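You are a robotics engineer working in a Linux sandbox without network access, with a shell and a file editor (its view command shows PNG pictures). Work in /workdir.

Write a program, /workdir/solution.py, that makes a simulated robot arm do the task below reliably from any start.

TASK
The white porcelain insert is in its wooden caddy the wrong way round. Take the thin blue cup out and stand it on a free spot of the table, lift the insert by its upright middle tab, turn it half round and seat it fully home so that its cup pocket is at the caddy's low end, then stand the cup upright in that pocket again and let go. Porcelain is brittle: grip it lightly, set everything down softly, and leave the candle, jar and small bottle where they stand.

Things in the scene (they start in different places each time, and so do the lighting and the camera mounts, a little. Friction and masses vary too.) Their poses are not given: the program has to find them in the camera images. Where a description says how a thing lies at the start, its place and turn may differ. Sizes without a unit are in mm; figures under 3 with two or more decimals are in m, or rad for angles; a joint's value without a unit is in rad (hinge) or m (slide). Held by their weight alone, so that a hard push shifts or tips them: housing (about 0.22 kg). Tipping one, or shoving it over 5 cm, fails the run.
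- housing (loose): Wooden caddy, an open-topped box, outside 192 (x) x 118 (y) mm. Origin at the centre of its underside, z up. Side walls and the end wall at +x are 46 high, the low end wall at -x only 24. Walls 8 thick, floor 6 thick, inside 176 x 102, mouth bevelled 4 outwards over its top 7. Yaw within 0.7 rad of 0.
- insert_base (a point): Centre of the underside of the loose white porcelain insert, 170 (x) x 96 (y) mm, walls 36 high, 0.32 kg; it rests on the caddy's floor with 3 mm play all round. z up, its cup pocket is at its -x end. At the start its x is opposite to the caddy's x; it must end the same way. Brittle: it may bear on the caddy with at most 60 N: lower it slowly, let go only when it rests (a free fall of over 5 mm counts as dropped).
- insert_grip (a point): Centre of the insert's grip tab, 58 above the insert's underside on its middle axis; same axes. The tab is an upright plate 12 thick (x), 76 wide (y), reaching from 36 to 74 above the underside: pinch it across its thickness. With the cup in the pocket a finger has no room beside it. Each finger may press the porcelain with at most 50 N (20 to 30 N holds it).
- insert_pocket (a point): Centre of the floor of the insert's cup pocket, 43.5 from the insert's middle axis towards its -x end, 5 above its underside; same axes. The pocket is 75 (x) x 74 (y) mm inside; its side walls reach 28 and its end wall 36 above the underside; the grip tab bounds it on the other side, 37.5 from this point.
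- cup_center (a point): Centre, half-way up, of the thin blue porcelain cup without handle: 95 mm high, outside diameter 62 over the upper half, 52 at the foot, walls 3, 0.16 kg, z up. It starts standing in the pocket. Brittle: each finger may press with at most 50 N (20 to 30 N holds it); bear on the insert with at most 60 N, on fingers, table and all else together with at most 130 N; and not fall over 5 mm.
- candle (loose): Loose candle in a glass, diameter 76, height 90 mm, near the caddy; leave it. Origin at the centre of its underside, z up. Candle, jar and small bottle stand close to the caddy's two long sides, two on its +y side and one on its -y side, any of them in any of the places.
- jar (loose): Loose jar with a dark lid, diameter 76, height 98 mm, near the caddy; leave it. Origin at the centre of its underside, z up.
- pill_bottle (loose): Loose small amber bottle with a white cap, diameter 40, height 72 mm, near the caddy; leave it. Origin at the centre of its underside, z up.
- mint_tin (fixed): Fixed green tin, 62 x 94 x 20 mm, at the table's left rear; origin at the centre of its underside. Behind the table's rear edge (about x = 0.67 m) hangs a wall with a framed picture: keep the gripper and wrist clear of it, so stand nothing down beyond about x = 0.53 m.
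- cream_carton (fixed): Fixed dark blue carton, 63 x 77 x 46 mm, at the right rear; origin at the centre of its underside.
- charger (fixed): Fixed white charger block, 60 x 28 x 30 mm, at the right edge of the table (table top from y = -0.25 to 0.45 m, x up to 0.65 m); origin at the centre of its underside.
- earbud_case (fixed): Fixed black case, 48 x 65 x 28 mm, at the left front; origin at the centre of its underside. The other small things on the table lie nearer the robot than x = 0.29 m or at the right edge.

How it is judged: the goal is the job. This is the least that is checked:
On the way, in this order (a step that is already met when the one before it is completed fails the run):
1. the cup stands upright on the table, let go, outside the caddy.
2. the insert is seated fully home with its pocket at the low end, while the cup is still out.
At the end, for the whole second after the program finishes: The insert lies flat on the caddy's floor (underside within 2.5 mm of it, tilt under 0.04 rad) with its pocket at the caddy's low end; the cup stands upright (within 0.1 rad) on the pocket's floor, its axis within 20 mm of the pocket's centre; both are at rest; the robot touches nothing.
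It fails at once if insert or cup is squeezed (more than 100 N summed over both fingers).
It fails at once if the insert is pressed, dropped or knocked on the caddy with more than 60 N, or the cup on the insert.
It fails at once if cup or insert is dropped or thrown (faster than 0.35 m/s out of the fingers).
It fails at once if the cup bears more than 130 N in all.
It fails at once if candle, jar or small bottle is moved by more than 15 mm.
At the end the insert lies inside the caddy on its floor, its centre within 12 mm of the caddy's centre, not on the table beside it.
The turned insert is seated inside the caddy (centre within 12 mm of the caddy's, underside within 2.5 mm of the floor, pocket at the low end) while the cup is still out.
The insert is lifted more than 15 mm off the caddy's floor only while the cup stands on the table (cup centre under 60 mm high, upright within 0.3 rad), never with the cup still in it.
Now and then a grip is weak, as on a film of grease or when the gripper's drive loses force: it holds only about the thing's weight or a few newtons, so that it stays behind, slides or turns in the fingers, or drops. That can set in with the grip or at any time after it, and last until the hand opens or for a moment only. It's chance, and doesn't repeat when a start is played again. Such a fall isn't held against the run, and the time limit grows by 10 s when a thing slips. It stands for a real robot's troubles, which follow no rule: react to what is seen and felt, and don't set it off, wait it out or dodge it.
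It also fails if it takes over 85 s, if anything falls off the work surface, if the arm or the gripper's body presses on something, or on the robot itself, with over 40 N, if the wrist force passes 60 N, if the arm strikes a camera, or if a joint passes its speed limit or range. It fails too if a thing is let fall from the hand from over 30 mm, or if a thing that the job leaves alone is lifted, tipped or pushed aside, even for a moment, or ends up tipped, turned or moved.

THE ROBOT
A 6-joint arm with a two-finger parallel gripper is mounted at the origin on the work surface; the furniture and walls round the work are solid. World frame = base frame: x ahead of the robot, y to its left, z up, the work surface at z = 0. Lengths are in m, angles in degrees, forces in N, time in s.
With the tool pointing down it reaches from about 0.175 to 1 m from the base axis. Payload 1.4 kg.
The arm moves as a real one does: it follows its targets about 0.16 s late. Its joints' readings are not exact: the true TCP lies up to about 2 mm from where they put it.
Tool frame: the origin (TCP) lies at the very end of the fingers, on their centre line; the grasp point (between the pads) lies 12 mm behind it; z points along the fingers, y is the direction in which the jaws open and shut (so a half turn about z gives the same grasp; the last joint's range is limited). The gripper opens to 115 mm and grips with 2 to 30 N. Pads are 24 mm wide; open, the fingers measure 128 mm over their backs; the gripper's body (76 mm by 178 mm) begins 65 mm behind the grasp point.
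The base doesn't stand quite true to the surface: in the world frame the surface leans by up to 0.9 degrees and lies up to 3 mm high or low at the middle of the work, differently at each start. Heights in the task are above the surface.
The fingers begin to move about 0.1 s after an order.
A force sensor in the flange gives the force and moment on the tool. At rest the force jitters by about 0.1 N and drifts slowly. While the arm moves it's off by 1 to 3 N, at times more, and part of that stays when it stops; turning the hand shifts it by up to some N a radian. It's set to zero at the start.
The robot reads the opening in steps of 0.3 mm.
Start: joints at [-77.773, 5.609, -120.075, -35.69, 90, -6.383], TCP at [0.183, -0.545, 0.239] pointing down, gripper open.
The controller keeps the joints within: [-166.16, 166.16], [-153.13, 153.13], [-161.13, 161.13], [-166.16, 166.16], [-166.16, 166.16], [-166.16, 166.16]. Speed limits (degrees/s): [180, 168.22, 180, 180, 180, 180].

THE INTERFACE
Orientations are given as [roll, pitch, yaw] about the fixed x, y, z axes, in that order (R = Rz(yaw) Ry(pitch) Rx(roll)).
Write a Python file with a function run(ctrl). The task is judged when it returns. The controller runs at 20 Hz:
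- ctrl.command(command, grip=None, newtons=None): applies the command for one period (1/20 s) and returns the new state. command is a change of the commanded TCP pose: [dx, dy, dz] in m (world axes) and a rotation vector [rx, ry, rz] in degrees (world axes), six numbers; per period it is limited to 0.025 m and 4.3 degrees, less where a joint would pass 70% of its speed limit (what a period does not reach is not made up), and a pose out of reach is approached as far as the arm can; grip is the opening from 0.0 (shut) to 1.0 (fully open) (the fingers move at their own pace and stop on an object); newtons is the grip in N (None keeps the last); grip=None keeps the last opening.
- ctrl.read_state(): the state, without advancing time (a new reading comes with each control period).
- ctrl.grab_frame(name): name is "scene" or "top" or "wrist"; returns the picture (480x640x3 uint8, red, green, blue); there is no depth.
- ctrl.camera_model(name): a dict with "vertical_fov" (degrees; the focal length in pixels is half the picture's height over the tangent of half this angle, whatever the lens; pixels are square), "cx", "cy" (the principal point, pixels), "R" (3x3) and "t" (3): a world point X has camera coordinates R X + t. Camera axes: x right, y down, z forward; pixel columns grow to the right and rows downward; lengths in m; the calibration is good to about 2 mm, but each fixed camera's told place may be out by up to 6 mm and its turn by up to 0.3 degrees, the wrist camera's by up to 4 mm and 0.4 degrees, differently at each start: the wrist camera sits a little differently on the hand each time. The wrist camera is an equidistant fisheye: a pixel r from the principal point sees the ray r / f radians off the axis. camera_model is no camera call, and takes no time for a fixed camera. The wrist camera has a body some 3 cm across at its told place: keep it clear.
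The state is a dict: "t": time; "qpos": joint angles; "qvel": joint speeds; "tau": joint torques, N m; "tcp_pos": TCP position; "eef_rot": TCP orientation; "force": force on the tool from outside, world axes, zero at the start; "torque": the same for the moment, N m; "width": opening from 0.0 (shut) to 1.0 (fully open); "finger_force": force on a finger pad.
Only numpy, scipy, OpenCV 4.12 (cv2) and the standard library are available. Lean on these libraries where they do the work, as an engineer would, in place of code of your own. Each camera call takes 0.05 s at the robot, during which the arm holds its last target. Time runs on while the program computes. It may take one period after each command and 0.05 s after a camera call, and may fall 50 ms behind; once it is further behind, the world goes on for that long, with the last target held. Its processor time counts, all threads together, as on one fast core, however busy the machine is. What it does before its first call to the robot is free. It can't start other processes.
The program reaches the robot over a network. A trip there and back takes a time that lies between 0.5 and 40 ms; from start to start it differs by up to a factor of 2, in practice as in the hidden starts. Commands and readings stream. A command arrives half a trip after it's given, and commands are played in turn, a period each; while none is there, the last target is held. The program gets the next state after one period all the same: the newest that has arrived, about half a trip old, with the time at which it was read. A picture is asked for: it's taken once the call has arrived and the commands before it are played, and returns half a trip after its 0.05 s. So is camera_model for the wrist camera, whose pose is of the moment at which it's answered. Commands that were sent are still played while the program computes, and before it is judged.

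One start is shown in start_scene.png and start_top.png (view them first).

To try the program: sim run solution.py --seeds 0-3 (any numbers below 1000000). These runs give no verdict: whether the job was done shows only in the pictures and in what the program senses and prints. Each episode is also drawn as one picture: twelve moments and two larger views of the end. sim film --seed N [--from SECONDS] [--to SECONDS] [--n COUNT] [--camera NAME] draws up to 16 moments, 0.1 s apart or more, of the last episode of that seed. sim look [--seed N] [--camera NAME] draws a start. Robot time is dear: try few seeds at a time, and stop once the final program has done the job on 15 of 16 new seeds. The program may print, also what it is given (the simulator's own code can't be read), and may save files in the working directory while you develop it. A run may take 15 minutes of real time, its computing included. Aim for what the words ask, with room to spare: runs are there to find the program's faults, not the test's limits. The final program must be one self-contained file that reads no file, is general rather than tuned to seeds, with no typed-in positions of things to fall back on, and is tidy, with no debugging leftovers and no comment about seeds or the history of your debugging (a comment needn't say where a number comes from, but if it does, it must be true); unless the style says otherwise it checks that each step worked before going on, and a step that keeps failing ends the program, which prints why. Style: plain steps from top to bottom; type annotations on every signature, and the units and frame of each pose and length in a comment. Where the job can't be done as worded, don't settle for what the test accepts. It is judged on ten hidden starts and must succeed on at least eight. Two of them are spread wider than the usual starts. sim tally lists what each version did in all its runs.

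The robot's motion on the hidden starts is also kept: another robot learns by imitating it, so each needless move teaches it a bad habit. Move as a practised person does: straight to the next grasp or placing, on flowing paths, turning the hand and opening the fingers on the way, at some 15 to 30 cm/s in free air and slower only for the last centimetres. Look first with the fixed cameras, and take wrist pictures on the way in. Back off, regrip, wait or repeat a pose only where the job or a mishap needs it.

View /workdir/start_scene.png

View /workdir/start_top.png

```bash
cd /workdir; ls -la; sim --help; sim run --help; sim look --help; sim film --help; nproc; python3 -V
```

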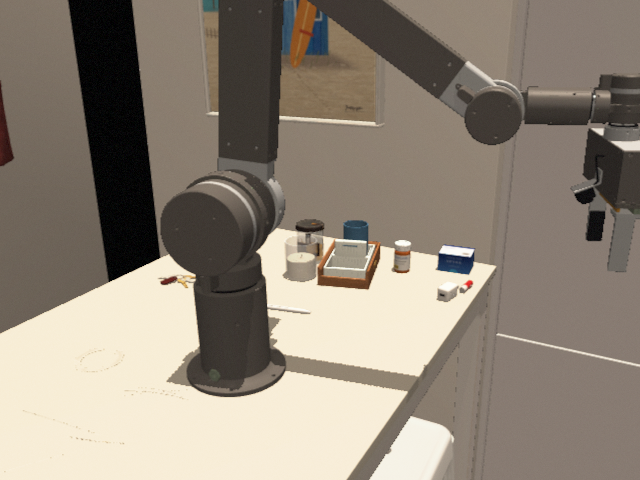

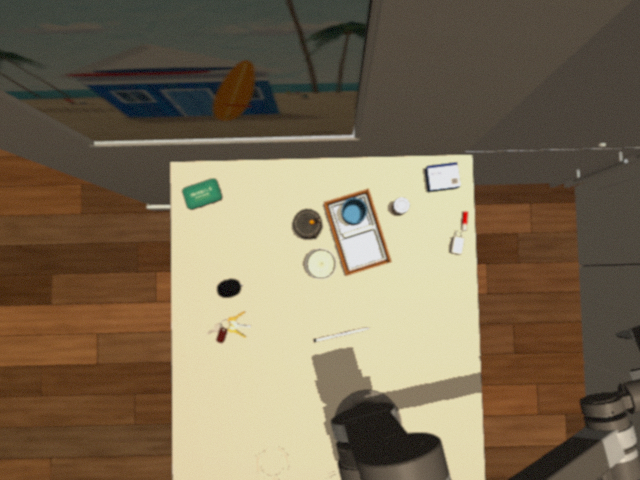

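```text
total 880
drwxr-xr-x  3 agent agent   4096 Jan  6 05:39 .
drwxr-xr-x 23 root  root    4096 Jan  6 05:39 ..
drwxr-xr-x  2 agent agent   4096 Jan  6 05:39 pics
-rw-r--r--  1 agent agent 404234 Jan  1  1970 start_scene.png
-rw-r--r--  1 agent agent 480289 Jan  1  1970 start_top.png
usage: sim [-h] {run,look,film,tally} ...

positional arguments:
  {run,look,film,tally}

options:
  -h, --help            show this help message and exit
usage: sim run [-h] [--seeds SEEDS] [--film] program

positional arguments:
  program

options:
  -h, --help     show this help message and exit
  --seeds SEEDS
  --film
usage: sim look [-h] [--seed SEED] [--camera CAMERA]

options:
  -h, --help       show this help message and exit
  --seed SEED
  --camera CAMERA
usage: sim film [-h] [--seed SEED] [--from START] [--to STOP] [--n N]
                [--camera CAMERA]

options:
  -h, --help       show this help message and exit
  --seed SEED
  --from START
  --to STOP
  --n N
  --camera CAMERA
4
Python 3.13.15
```

```bash
cd /workdir; for s in 0 1 2 3 4 5; do sim look --seed $s --camera top; done; sim look --seed 0 --camera wrist; sim look --seed 0 --camera scene; ls pics; python3 -c "import cv2,scipy,numpy;print(cv2.__version__,scipy.__version__,numpy.__version__)"; python3 -c "import matplotlib"; sim tally
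```

```text
picture: /workdir/pics/look_1.png
picture: /workdir/pics/look_2.png
picture: /workdir/pics/look_3.png
picture: /workdir/pics/look_4.png
picture: /workdir/pics/look_5.png
picture: /workdir/pics/look_6.png
picture: /workdir/pics/look_7.png
picture: /workdir/pics/look_8.png
look_1.png
look_2.png
look_3.png
look_4.png
look_5.png
look_6.png
look_7.png
look_8.png
4.12.0 1.16.1 2.3.5
no runs yet
Traceback (most recent call last):
  File "<string>", line 1, in <module>
    import matplotlib
ModuleNotFoundError: No module named 'matplotlib'
```

```bash
cd /workdir; python3 -c "
import cv2,numpy as np
ims=[cv2.imread(f'pics/look_{i}.png') for i in range(1,9)]
print([i.shape for i in ims])
c=[cv2.resize(i[130:370,150:500],None,fx=1.7,fy=1.7,interpolation=cv2.INTER_CUBIC) for i in ims[:6]]
cv2.imwrite('m.png',np.vstack([np.hstack(c[:3]),np.hstack(c[3:])]))
cv2.imwrite('m2.png',np.hstack(ims[6:]))"
```

View /workdir/m.png

View /workdir/m2.png

```text
[(480, 640, 3), (480, 640, 3), (480, 640, 3), (480, 640, 3), (480, 640, 3), (480, 640, 3), (480, 640, 3), (480, 640, 3)]
```

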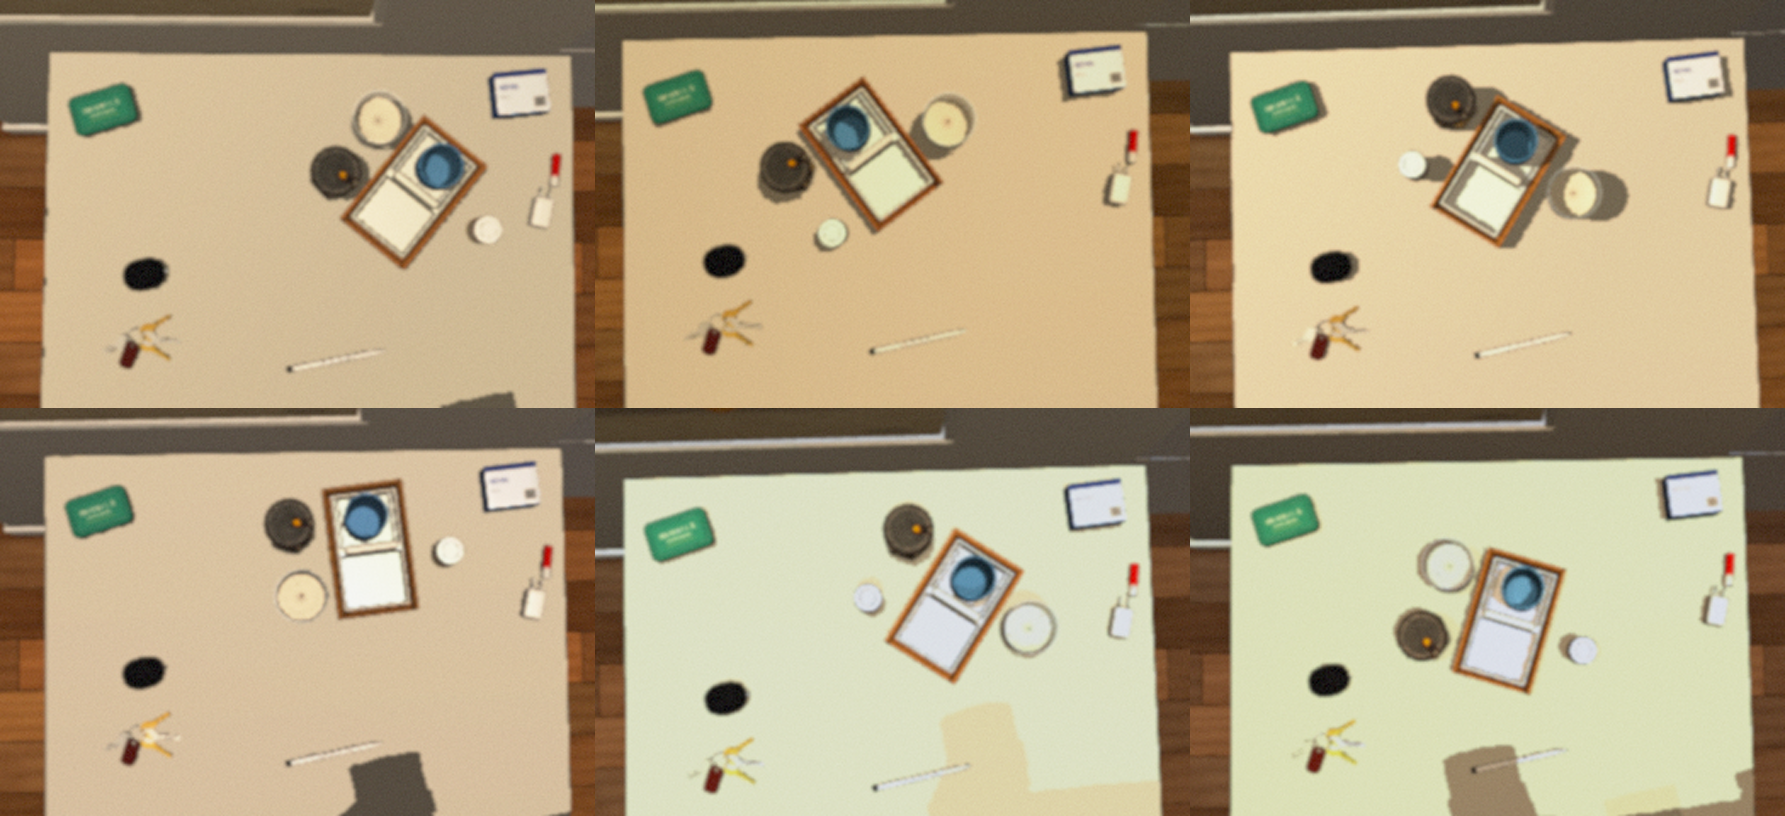

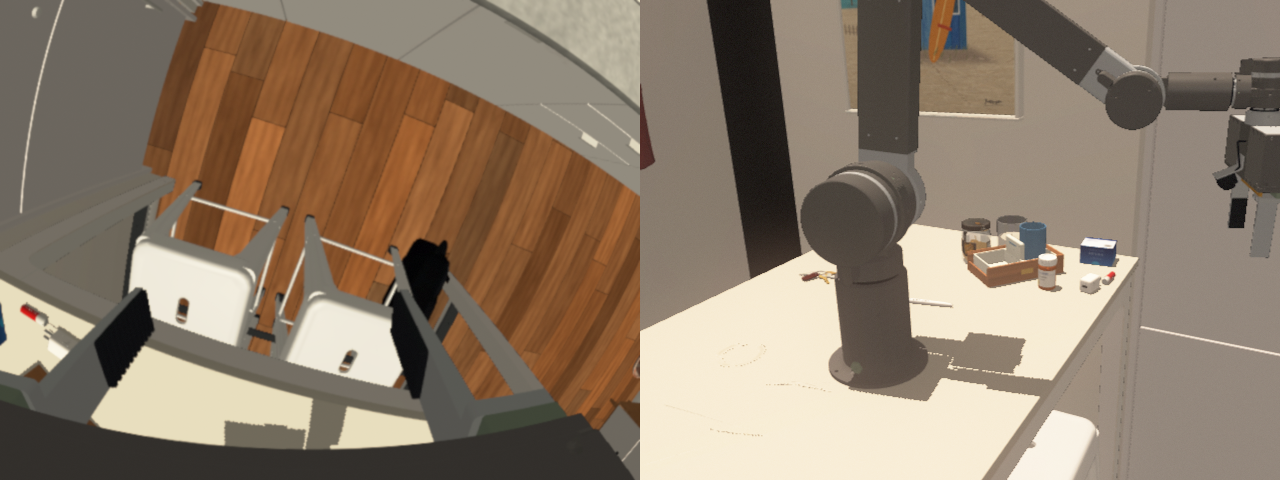

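```bash
cd /workdir; mkdir -p data; cat > probe.py <<'E'
import numpy as np, pickle, cv2, time
from scipy.spatial.transform import Rotation as Rot
def run(ctrl):
    s=ctrl.read_state(); print(s)
    D={}
    for n in ['top','scene','wrist']:
        m=ctrl.camera_model(n); print(n,m); D[n]=(ctrl.grab_frame(n),m)
    R=Rot.from_euler('xyz',s['eef_rot'],degrees=True); p=np.array(s['tcp_pos'])
    m=D['wrist'][1]; Rc=np.array(m['R']); c=-Rc.T@np.array(m['t'])
    print('cam in tool',R.inv().apply(c-p), R.as_matrix().T@Rc.T)
    shots=[]
    def go(q,dyaw,n):
        nonlocal p
        p0=p.copy(); last=0
        for i in range(1,n+1):
            u=i/n; u=u*u*(3-2*u)
            s=ctrl.command(list((np.array(q)-p0)*(u-last))+[0,0,dyaw*(u-last)]); last=u
        p=np.array(q)
        for i in range(8): s=ctrl.command([0]*6)
        print({k:np.round(v,4).tolist() for k,v in s.items()})
        shots.append((ctrl.grab_frame('wrist'),ctrl.camera_model('wrist'),s,ctrl.grab_frame('top'),ctrl.grab_frame('scene')))
    go([.40,-.1,.25],0,50)
    go([.45,0,.22],60,30)
    go([.45,0,.16],60,30)
    go([.45,0,.22],60,30)
    D['shots']=shots
    pickle.dump(D,open('data/probe.pkl','wb'))
E
sim run probe.py --seeds 3
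```

```text
seed 3: ran (10.77 s)
  peaks (forces smoothed over 0.04 s; joint_speed as a share of its limit): {'wrist_N': 0.36, 'joint_speed': 0.33}
  printed:
    {'t': 0.0, 'qpos': array([ -77.771639  ,    5.61087909, -120.15874595,  -35.66179002,
             90.0040133 ,   -6.38277707]), 'qvel': array([-0.03522756,  0.03850656,  0.01236937,  0.00785691, -0.02552166,
           -0.04190785]), 'tau': array([-2.76643611e-01, -2.09473321e+01,  1.41282199e+01, -2.27608499e+00,
           -8.04847522e-03, -2.23246771e-03]), 'tcp_pos': array([ 0.18335667, -0.54417851,  0.2376668 ]), 'eef_rot': array([-1.79984024e+02,  1.06720437e-01, -7.13888508e+01]), 'force': array([0., 0., 0.]), 'torque': array([-0.00849829,  0.00133107,  0.00647846]), 'finger_force': 0.0, 'width': 1.0002432667245875}
    top {'vertical_fov': 47.20300450224449, 'cx': 332.00963368851717, 'cy': 239.6964368474349, 'R': array([[-0.01243986, -0.9998942 , -0.00753904],
           [-0.99815251,  0.01286591, -0.0593804 ],
           [ 0.05947111,  0.00678643, -0.99820696]]), 't': array([0.0921465 , 0.4583914 , 1.37118722])}
    scene {'vertical_fov': 43.41403599166566, 'cx': 324.91166878270843, 'cy': 239.7857232782166, 'R': array([[ 0.497792  , -0.86681084,  0.02901886],
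           [-0.26595464, -0.18440843, -0.94618268],
           [ 0.82551273,  0.46328446, -0.32232941]]), 't': array([-0.14559523,  0.20971465,  1.04384572])}
    wrist {'vertical_fov': 65.70646984690485, 'cx': 315.47664309371993, 'cy': 235.12559448607888, 'R': array([[-9.47231820e-01, -3.20548781e-01, -5.98374883e-04],
           [-3.05563610e-01,  9.02382925e-01,  3.03868288e-01],
           [-9.68646461e-02,  2.88016553e-01, -9.52713863e-01]]), 't': array([-0.02540553,  0.50720561,  0.56801207])}
    cam in tool [ 0.08134323  0.02471992 -0.14950594] [[ 1.48412409e-03 -9.53277056e-01 -3.02093781e-01]
     [ 9.99998849e-01  1.51047728e-03  1.46375221e-04]
     [ 3.16769652e-04 -3.02093650e-01  9.53278200e-01]]
    {'t': 3.0667, 'qpos': [-23.1107, -19.3862, -139.7044, -30.328, 90.0002, 48.3417], 'qvel': [0.0854, 0.0046, 0.2012, -0.0436, -0.0193, 0.0571], 'tau': [2.0487, 0.5412, 15.9283, -2.559, -0.0784, 0.1335], 'tcp_pos': [0.3998, -0.1011, 0.2509], 'eef_rot': [-179.9925, -0.0064, -71.4524], 'force': [-0.1922, -0.829, -0.1566], 'torque': [-0.0069, 0.0147, -0.0194], 'finger_force': 0.0, 'width': 1.0002}
    {'t': 5.1417, 'qpos': [-8.2802, -9.7163, -137.5891, -37.864, 89.9942, 3.1421], 'qvel': [-0.0001, 0.0015, 0.0482, -0.1051, -0.0256, -0.2556], 'tau': [1.701, -7.3266, 14.7725, -2.5568, -0.0333, -0.1378], 'tcp_pos': [0.45, -0.0009, 0.2208], 'eef_rot': [179.9937, 0.0084, -11.4222], 'force': [-2.1529, -0.1773, -0.4846], 'torque': [0.0082, 0.037, -0.0161], 'finger_force': 0.0, 'width': 1.0002}
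    {'t': 7.2167, 'qpos': [-8.2641, -1.3369, -140.9891, -49.7006, 89.9957, -56.8567], 'qvel': [-0.0038, 0.0231, -0.0921, -0.095, 0.012, -0.2837], 'tau': [1.6811, -8.6339, 10.3856, -2.5631, 0.089, -0.1255], 'tcp_pos': [0.4504, -0.0008, 0.1612], 'eef_rot': [179.9571, -0.0229, 48.5925], 'force': [-3.1649, -1.5916, -0.1577], 'torque': [-0.0055, 0.0413, 0.0104], 'finger_force': 0.0, 'width': 1.0002}
    {'t': 9.3, 'qpos': [-8.2613, -9.6725, -137.6033, -37.8683, 90.007, -116.8582], 'qvel': [-0.0444, -0.1092, 0.1712, 0.1819, 0.0017, -0.2691], 'tau': [1.4338, -11.507, 14.7573, -1.9142, 0.0926, -0.1351], 'tcp_pos': [0.4499, -0.0007, 0.2203], 'eef_rot': [-179.9474, -0.0345, 108.5969], 'force': [-3.0629, -2.9459, -0.5699], 'torque': [-0.0293, 0.026, 0.0339], 'finger_force': 0.0, 'width': 1.0002}
seed 3 drawn, picture: /workdir/pics/film_1_3.png
1 run
```

```bash
cd /workdir; python3 -c "
import cv2,numpy as np,pickle
D=pickle.load(open('data/probe.pkl','rb'))
w=[s[0][...,::-1] for s in D['shots']]
cv2.imwrite('m.png',np.vstack([np.hstack(w[:2]),np.hstack(w[2:])]))
w=[D['shots'][1][3],D['shots'][1][4],D['shots'][3][3],D['shots'][3][4]]
cv2.imwrite('m2.png',np.vstack([np.hstack(w[:2]),np.hstack(w[2:])])[...,::-1])
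"
```

View /workdir/m.png

View /workdir/m2.png

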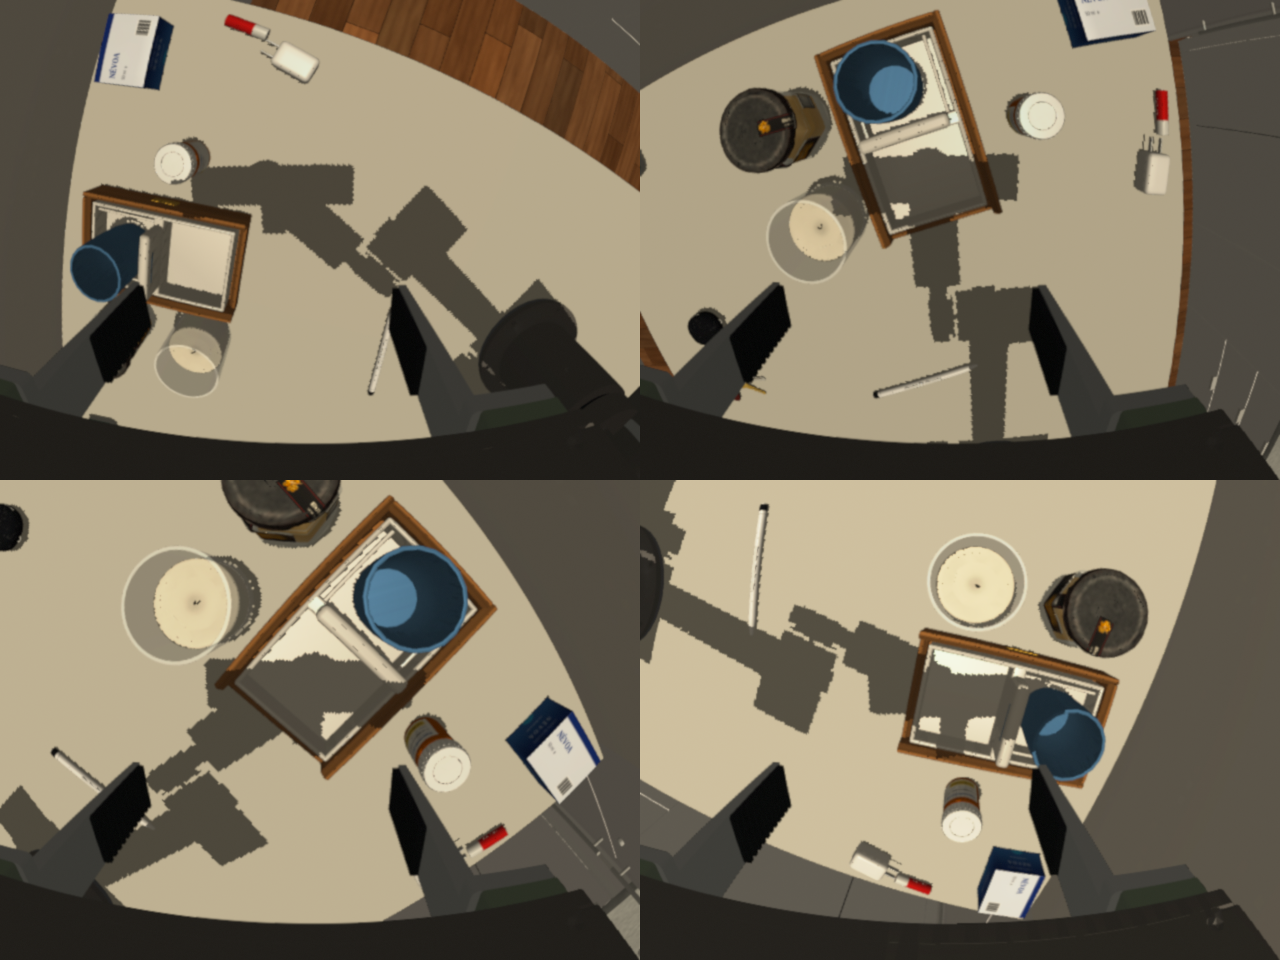

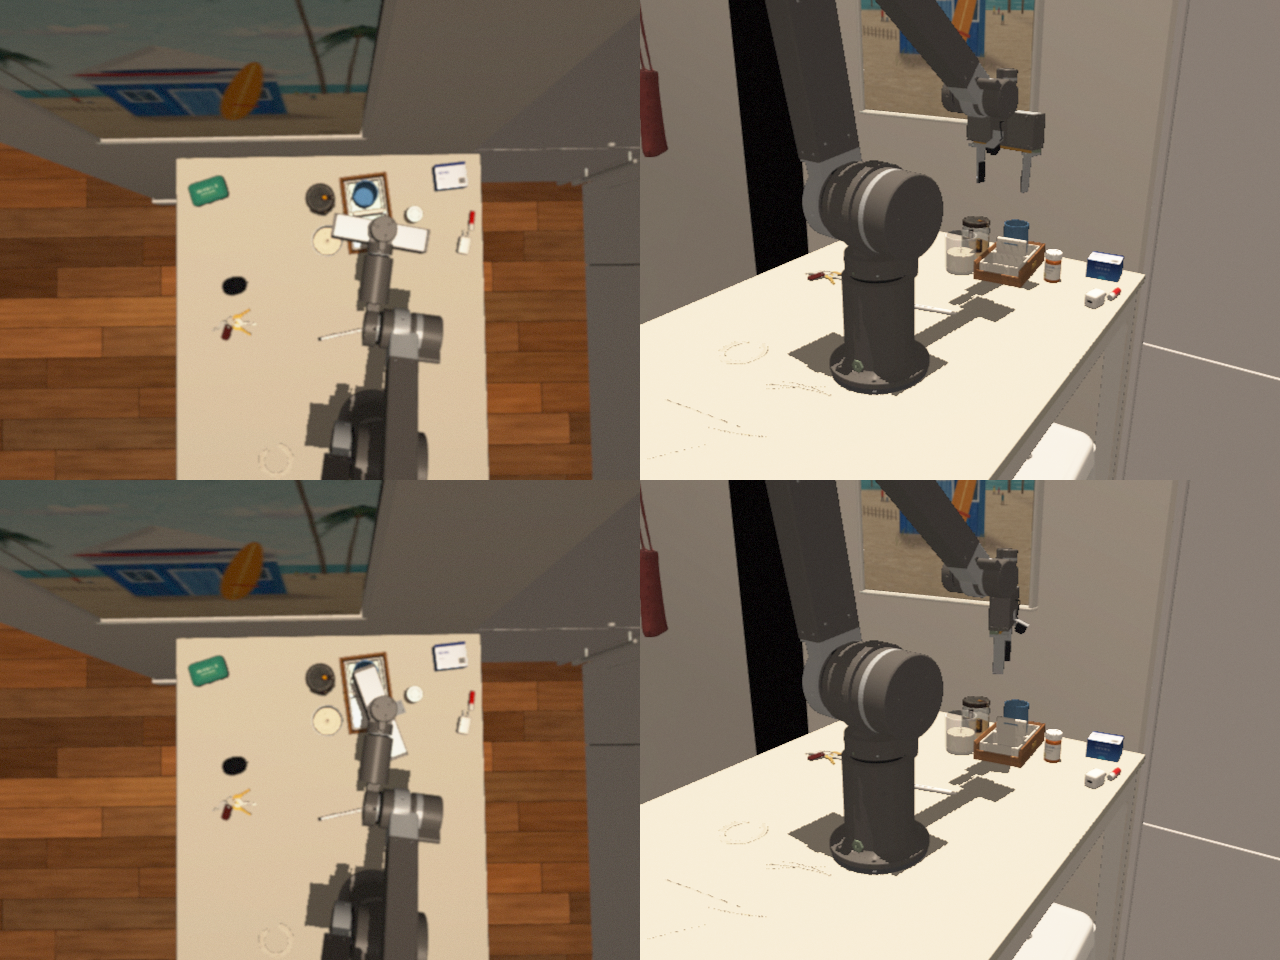

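```bash
cd /workdir; python3 -c "
import cv2,numpy as np,pickle
D=pickle.load(open('data/probe.pkl','rb'))
S=D['shots']
g=lambda im:(255*(im/255.)**.7).astype(np.uint8)
a=cv2.resize(g(S[1][0][0:260,160:400,::-1]),None,fx=3.5,fy=3.5,interpolation=cv2.INTER_CUBIC)
b=cv2.resize(g(S[3][0][100:360,240:500,::-1]),None,fx=3.5,fy=3.5,interpolation=cv2.INTER_CUBIC)
cv2.imwrite('m.png',np.hstack([a,b]))
a=cv2.resize(g(S[1][0][260:440,40:200,::-1]),None,fx=4,fy=4,interpolation=cv2.INTER_CUBIC)
b=cv2.resize(g(S[1][0][260:440,350:510,::-1]),None,fx=4,fy=4,interpolation=cv2.INTER_CUBIC)
c=cv2.resize(g(S[3][4][200:320,290:440,::-1]),None,fx=6,fy=6,interpolation=cv2.INTER_CUBIC)
cv2.imwrite('m2.png',np.hstack([a,b,c]))
"
for s in $(seq 6 25); do sim look --seed $s --camera top >/dev/null; done;  python3 -c "
import cv2,numpy as np
c=[cv2.imread(f'pics/look_{i}.png')[130:370,150:500] for i in range(9,29)]
cv2.imwrite('m3.png',np.vstack([np.hstack(c[i:i+5]) for i in range(0,20,5)]))"
```

View /workdir/m.png

View /workdir/m2.png

View /workdir/m3.png

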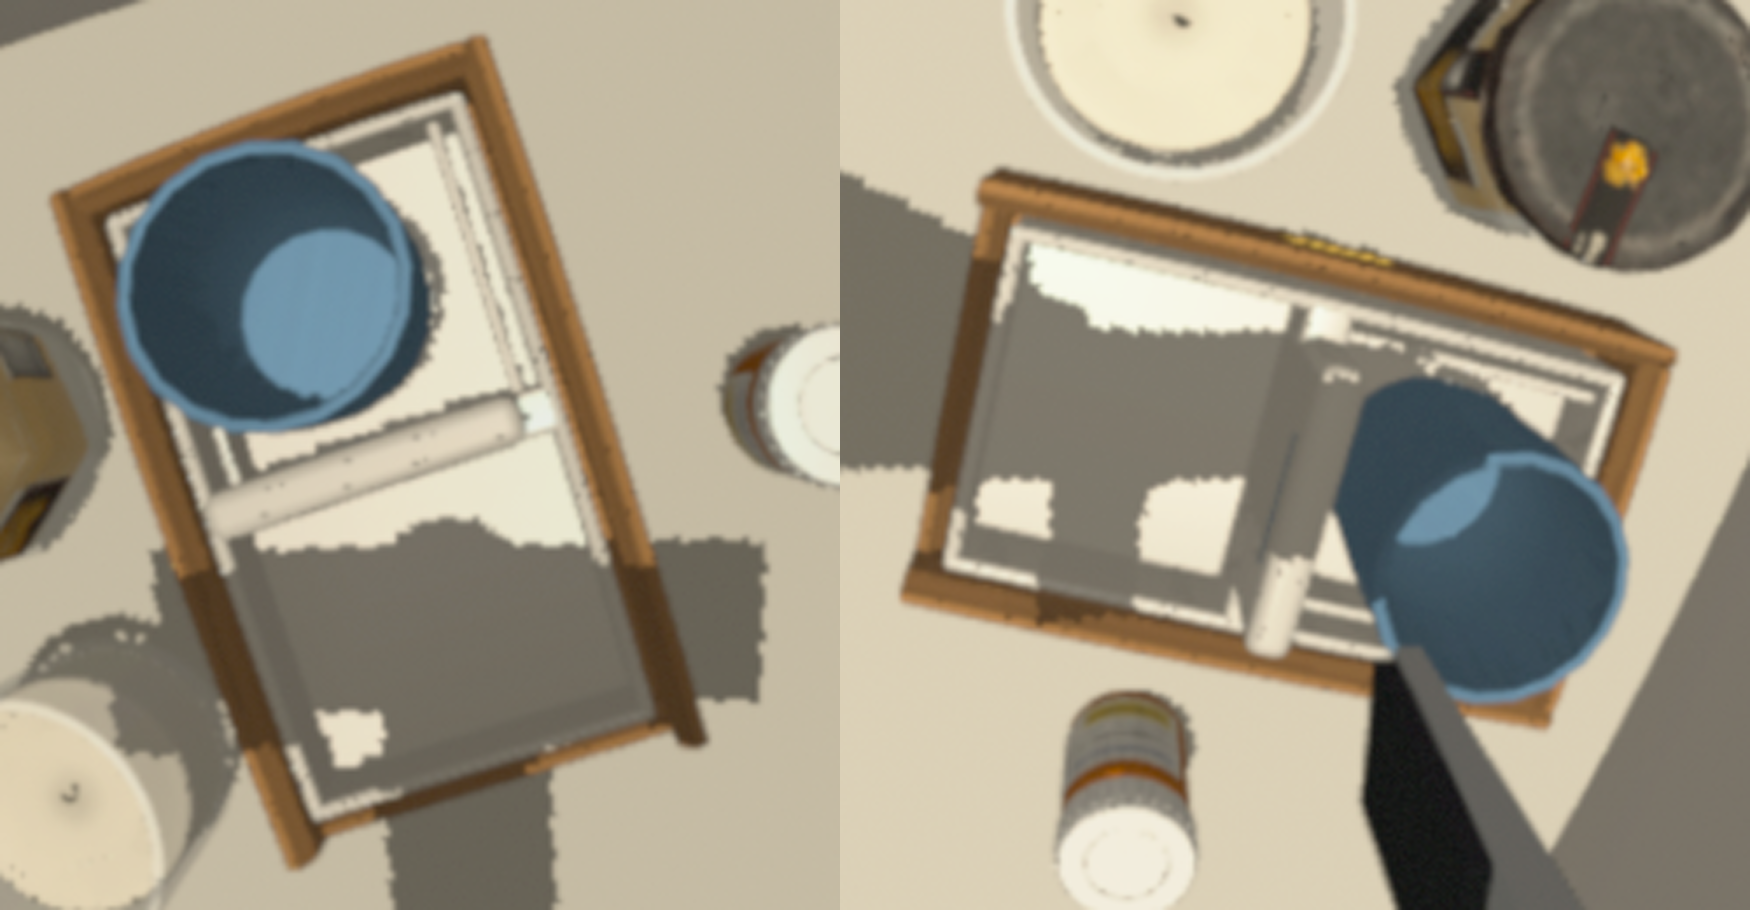

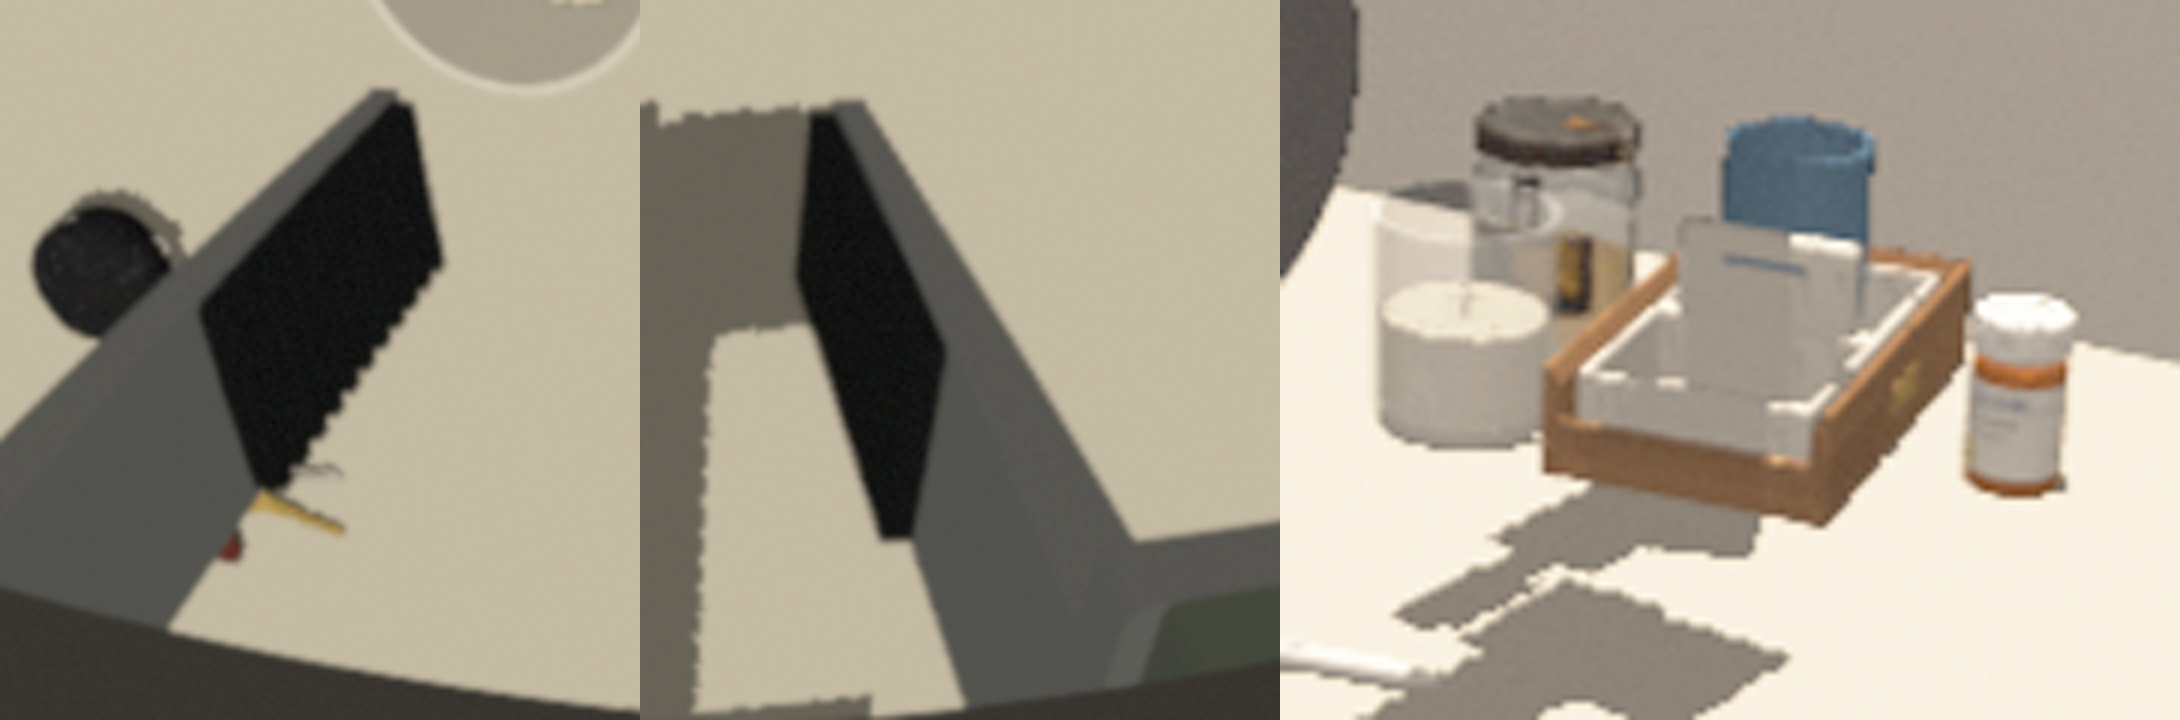

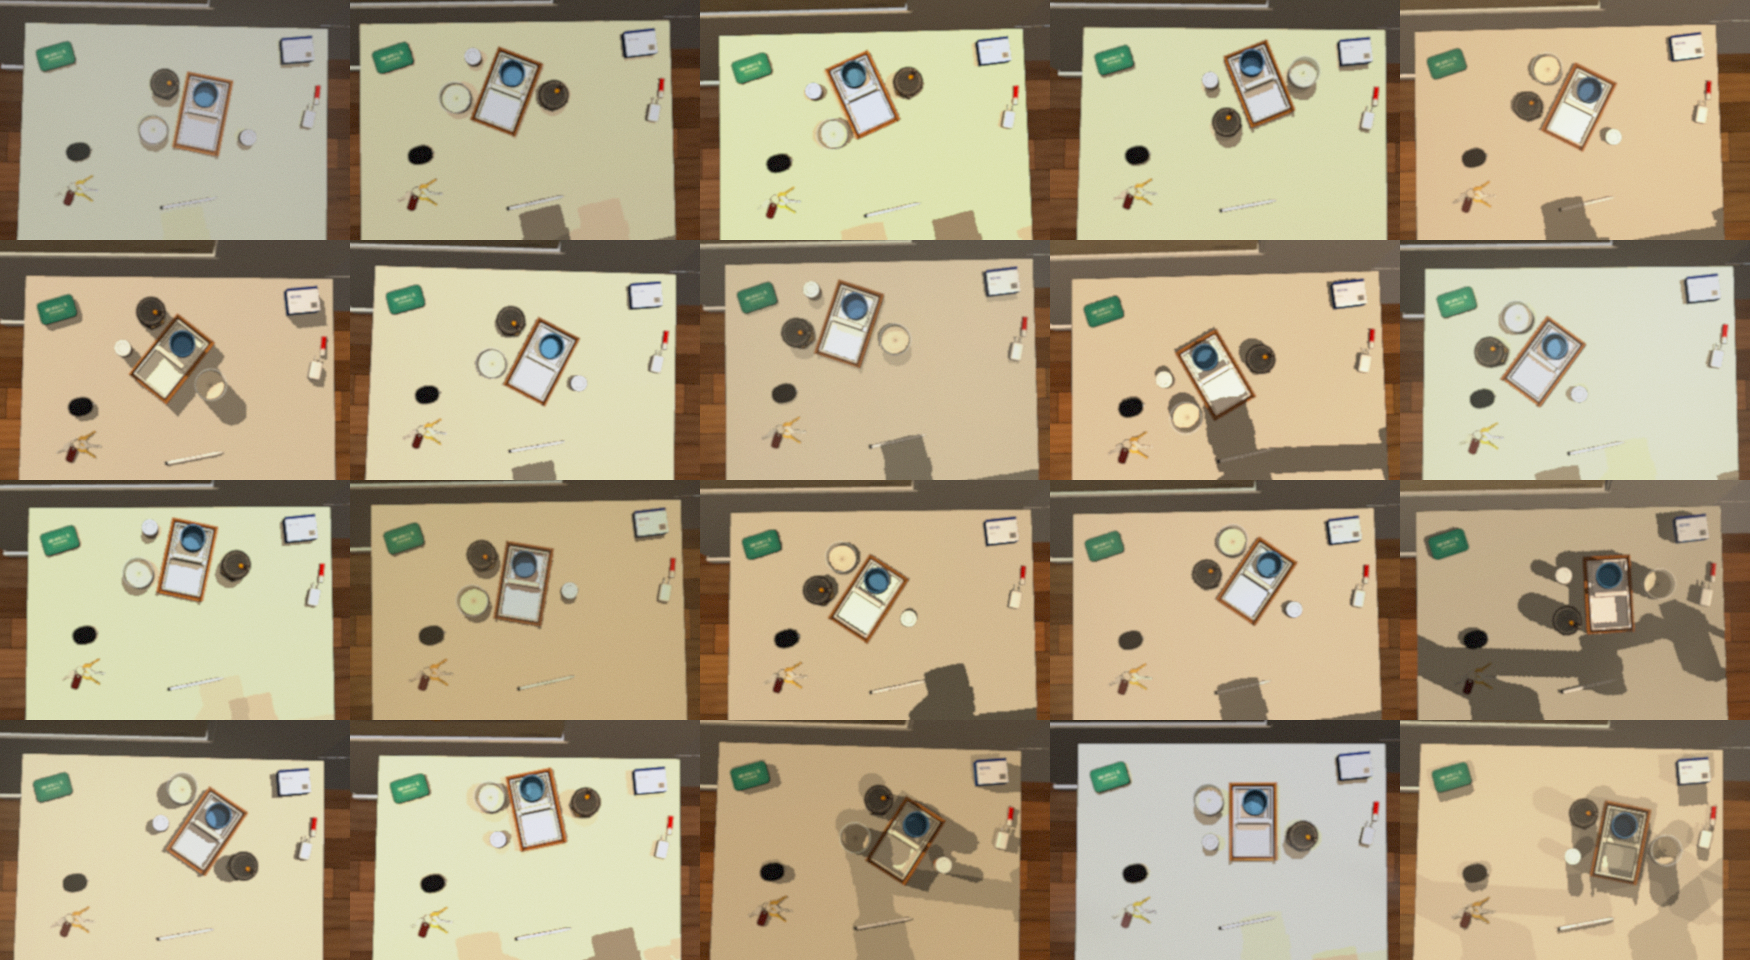

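```bash
cd /workdir; cat > solution.py <<'E'
"""Turn the porcelain insert round in its caddy, with the cup parked on the table meanwhile.

Lengths are in m, angles in rad, forces in N and times in s unless a comment says otherwise.
A "frame" is a 4x4 matrix; a "pose" is [x, y, z, roll, pitch, yaw] in its parent's frame.
"""
from dataclasses import dataclass
from typing import Any, Callable

import cv2
import numpy as np
from scipy.optimize import least_squares
from scipy.spatial.transform import Rotation

Array = np.ndarray
cv2.setNumThreads(1)

# Sizes (m), each in the thing's own frame: origin at the centre of its underside, z up.
CADDY_HALF = np.array([0.096, 0.059])
CADDY_HEIGHT, LOW_END_HEIGHT, CADDY_FLOOR = 0.046, 0.024, 0.006
INSERT_HALF = np.array([0.085, 0.048])
INSERT_HEIGHT, TAB_TOP = 0.036, 0.074
TAB_HALF = np.array([0.006, 0.038])
POCKET = np.array([-0.0435, 0.0, 0.005])
CUP_RADIUS, CUP_HEIGHT = 0.031, 0.095
FULL_OPENING = 0.115


# ---------------------------------------------------------------- geometry

def frame(pose: Array) -> Array:
    """Frame of a pose [m, rad]; also takes a stack of poses."""
    pose = np.asarray(pose, float)
    out = np.zeros(pose.shape[:-1] + (4, 4))
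    out[..., :3, :3] = Rotation.from_euler("xyz", pose[..., 3:]).as_matrix()
    out[..., :3, 3] = pose[..., :3]
    out[..., 3, 3] = 1.0
    return out


def pose_of(matrix: Array) -> Array:
    """Pose [m, rad] of a frame."""
    return np.r_[matrix[:3, 3], Rotation.from_matrix(matrix[:3, :3]).as_euler("xyz")]


def carry(matrix: Array, points: Array) -> Array:
    """Points (m) given in a frame, or in each of a stack of frames, in the parent frame."""
    return points @ np.swapaxes(matrix[..., :3, :3], -1, -2) + matrix[..., None, :3, 3]


def behind_box(eye: Array, points: Array, low: Array, high: Array) -> Array:
    """Which points a box hides from the eye; all in the box's frame (m)."""
    rays = points - eye + 1e-12
    a, b = (low - eye) / rays, (high - eye) / rays
    enter, leave = np.minimum(a, b).max(1), np.maximum(a, b).min(1)
    return (enter < leave) & (enter < 1.0) & (leave > 0.0)


# ---------------------------------------------------------------- pictures

@dataclass
class View:
    """One picture and where it was taken from."""
    rgb: Array
    warmth: Array       # log(red / blue): high on wood, low on the cup, hardly changed by shadows
    focal: float        # pixels
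    centre: Array       # principal point, pixels
    camera: Array       # told camera frame in the world
    tool: Array | None  # tool frame in the world; None for a fixed camera
    drift: Array        # the camera's velocity [m/s, rad/s] in its own frame
    opening: float      # between the pads, m

    def pixels(self, points: Array) -> Array:
        """Pixels of points (m) given in the camera frame."""
        if self.tool is None:
            return self.centre + self.focal * points[..., :2] / points[..., 2:]
        radius = np.hypot(points[..., :1], points[..., 1:2]) + 1e-12
        return self.centre + self.focal * points[..., :2] / radius * np.arctan2(radius, points[..., 2:])


def make_view(rgb: Array, model: dict, camera: Array, tool: Array | None = None,
              drift: Array = np.zeros(6), opening: float = 0.0) -> View:
    smooth = cv2.GaussianBlur(rgb.astype(np.float32), (3, 3), 0.6)
    warmth = cv2.log((smooth[..., 0] + 8) / (smooth[..., 2] + 8))
    focal = rgb.shape[0] / 2 / np.tan(np.radians(model["vertical_fov"]) / 2)
    return View(smooth, warmth, focal, np.array([model["cx"], model["cy"]]), camera, tool, drift, opening)


def camera_frame(model: dict) -> Array:
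    """The camera's told frame in the world."""
    out = np.eye(4)
    out[:3, :3], out[:3, 3] = model["R"], model["t"]
    return np.linalg.inv(out)


def sample(image: Array, pixels: Array) -> Array:
    """Image values at a two-dimensional array of pixels."""
    return cv2.remap(image, pixels.astype(np.float32), None, cv2.INTER_LINEAR,
                     borderMode=cv2.BORDER_REPLICATE)


def caddy_outline(eye: Array) -> tuple[Array, Array]:
    """Points (m) on the caddy's outline as seen from the eye, and their outward normals; caddy frame."""
    points, normals = [], []
    for axis, sign, count in ((0, -1, 20), (0, 1, 20), (1, -1, 36), (1, 1, 36)):
        low_end = (axis, sign) == (0, -1)
        edge = np.zeros((count, 3))
        edge[:, axis] = sign * CADDY_HALF[axis]
        edge[:, 1 - axis] = np.linspace(-1, 1, count) * (CADDY_HALF[1 - axis] - (0.012 if low_end else 0.004))
        if sign * eye[axis] < CADDY_HALF[axis]:
            edge[:, 2] = LOW_END_HEIGHT if low_end else CADDY_HEIGHT
        points.append(edge)
        normals.append(np.tile(sign * np.eye(3)[axis], (count, 1)))
    return np.vstack(points), np.vstack(normals)


def insert_outline(eye: Array) -> tuple[Array, Array]:
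    """Points (m) on the insert's upper edges that face away from the eye, and their normals; insert frame."""
    points, normals = [], []
    for axis, sign, count in ((0, -1, 18), (0, 1, 18), (1, -1, 30), (1, 1, 30)):
        if sign * eye[axis] < INSERT_HALF[axis]:
            edge = np.full((count, 3), INSERT_HEIGHT)
            edge[:, axis] = sign * INSERT_HALF[axis]
            edge[:, 1 - axis] = np.linspace(-1, 1, count) * (INSERT_HALF[1 - axis] - 0.004)
            points.append(edge)
            normals.append(np.tile(sign * np.eye(3)[axis], (count, 1)))
    return np.vstack(points), np.vstack(normals)


def cup_outline(eye: Array) -> tuple[Array, Array]:
    """Points (m) on the part of the cup's rim that faces away from the eye, and their normals; cup frame."""
    angle = np.linspace(0, 2 * np.pi, 60, endpoint=False)
    normals = np.c_[np.cos(angle), np.sin(angle), 0 * angle]
    normals = normals[normals @ eye < CUP_RADIUS]
    return normals * CUP_RADIUS + [0, 0, CUP_HEIGHT], normals
E
cat > t1.py <<'E'
import pickle
from solution import *
D=pickle.load(open('data/probe.pkl','rb'))
def find(v,T,pts,nrm,sign,reach):
    p=v.pixels(carry(T,pts)); tang=np.cross(nrm,[0,0,1.])
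    t=v.pixels(carry(T,pts+1e-3*tang))-p; o=v.pixels(carry(T,pts+1e-3*nrm))-p
    n=np.c_[t[:,1],-t[:,0]]; n/=np.linalg.norm(n,axis=1)[:,None]; n*=np.sign((n*o).sum(1))[:,None]
    off=np.arange(-reach-2,reach+2.1,.5); g=p[:,None]+off[:,None]*n[:,None]
    w=sample(v.warmth,g)*sign; st=w[:,:-8]-w[:,8:]; k=st.argmax(1)
    ok=st.max(1)>.2
    c=sample(v.rgb,g); gr=np.linalg.norm(c[:,2:]-c[:,:-2],axis=2)
    idx=k[:,None]+3+np.arange(-3,4); gg=np.take_along_axis(gr,idx,1)**3
    d=(off[idx+1]*gg).sum(1)/gg.sum(1)
    return ok,p+d[:,None]*n,n
out=[]
for im,m,s,_,_ in D['shots']:
    v=make_view(im,m,camera_frame(m),np.eye(4)); Ci=np.linalg.inv(v.camera)
    x=np.array([.520,.008,0,0,0,.11])
    for reach in (14,8,4,3):
        T=Ci@frame(x); pts,nrm=caddy_outline(np.linalg.inv(T)[:3,3]); ok,q,n=find(v,T,pts,nrm,1,reach)
        f=lambda y:np.r_[((v.pixels(carry(Ci@frame(y),pts))-q)*n).sum(1)[ok],y[3:5]*100]
        r=least_squares(f,x,loss='cauchy',f_scale=reach/6); x=r.x
    print(np.round(x[:3]*1000,1),np.round(np.degrees(x[3:]),2),ok.sum(),np.median(abs(r.fun)))
    big=cv2.resize(im[...,::-1],None,fx=3,fy=3,interpolation=cv2.INTER_CUBIC)
    def dr(P,col):
        for a in P: cv2.circle(big,tuple(np.round((a+.5)*3-.5).astype(int)),1,col,-1)
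    P=v.pixels(carry(Ci@frame(x),pts));dr(P,(0,255,0))
    T=Ci@frame(x)@frame([0,0,.006,0,0,np.pi]); pts,nrm=insert_outline(np.linalg.inv(T)[:3,3]); dr(v.pixels(carry(T,pts)),(0,0,255))
    dr(v.pixels(carry(T,np.array([[a*.006,b*.038,.074] for a in(-1,1) for b in np.linspace(-1,1,9)]))),(255,0,255))
    T=T@frame([*POCKET,0,0,0]); pts,nrm=cup_outline(np.linalg.inv(T)[:3,3]); dr(v.pixels(carry(T,pts)),(0,255,255))
    out.append(cv2.getRectSubPix(big,(900,850),tuple(P.mean(0)*3)))
cv2.imwrite('m.png',np.vstack([np.hstack(out[:2]),np.hstack(out[2:])]))
E
python3 t1.py
```

View /workdir/m.png

```text
[527.9   3.9  -2.7] [-0.09 -0.74  6.23] 88 0.10217861685947692
[526.1   2.   -2.3] [ 0.08 -1.03  6.15] 112 0.07844636375580318
[526.8   1.6  -2.4] [ 0.36 -0.78  6.19] 112 0.09054018603565564
[528.1   0.7  -3.5] [-1.27 -0.99  6.22] 98 0.23015801253143228
```

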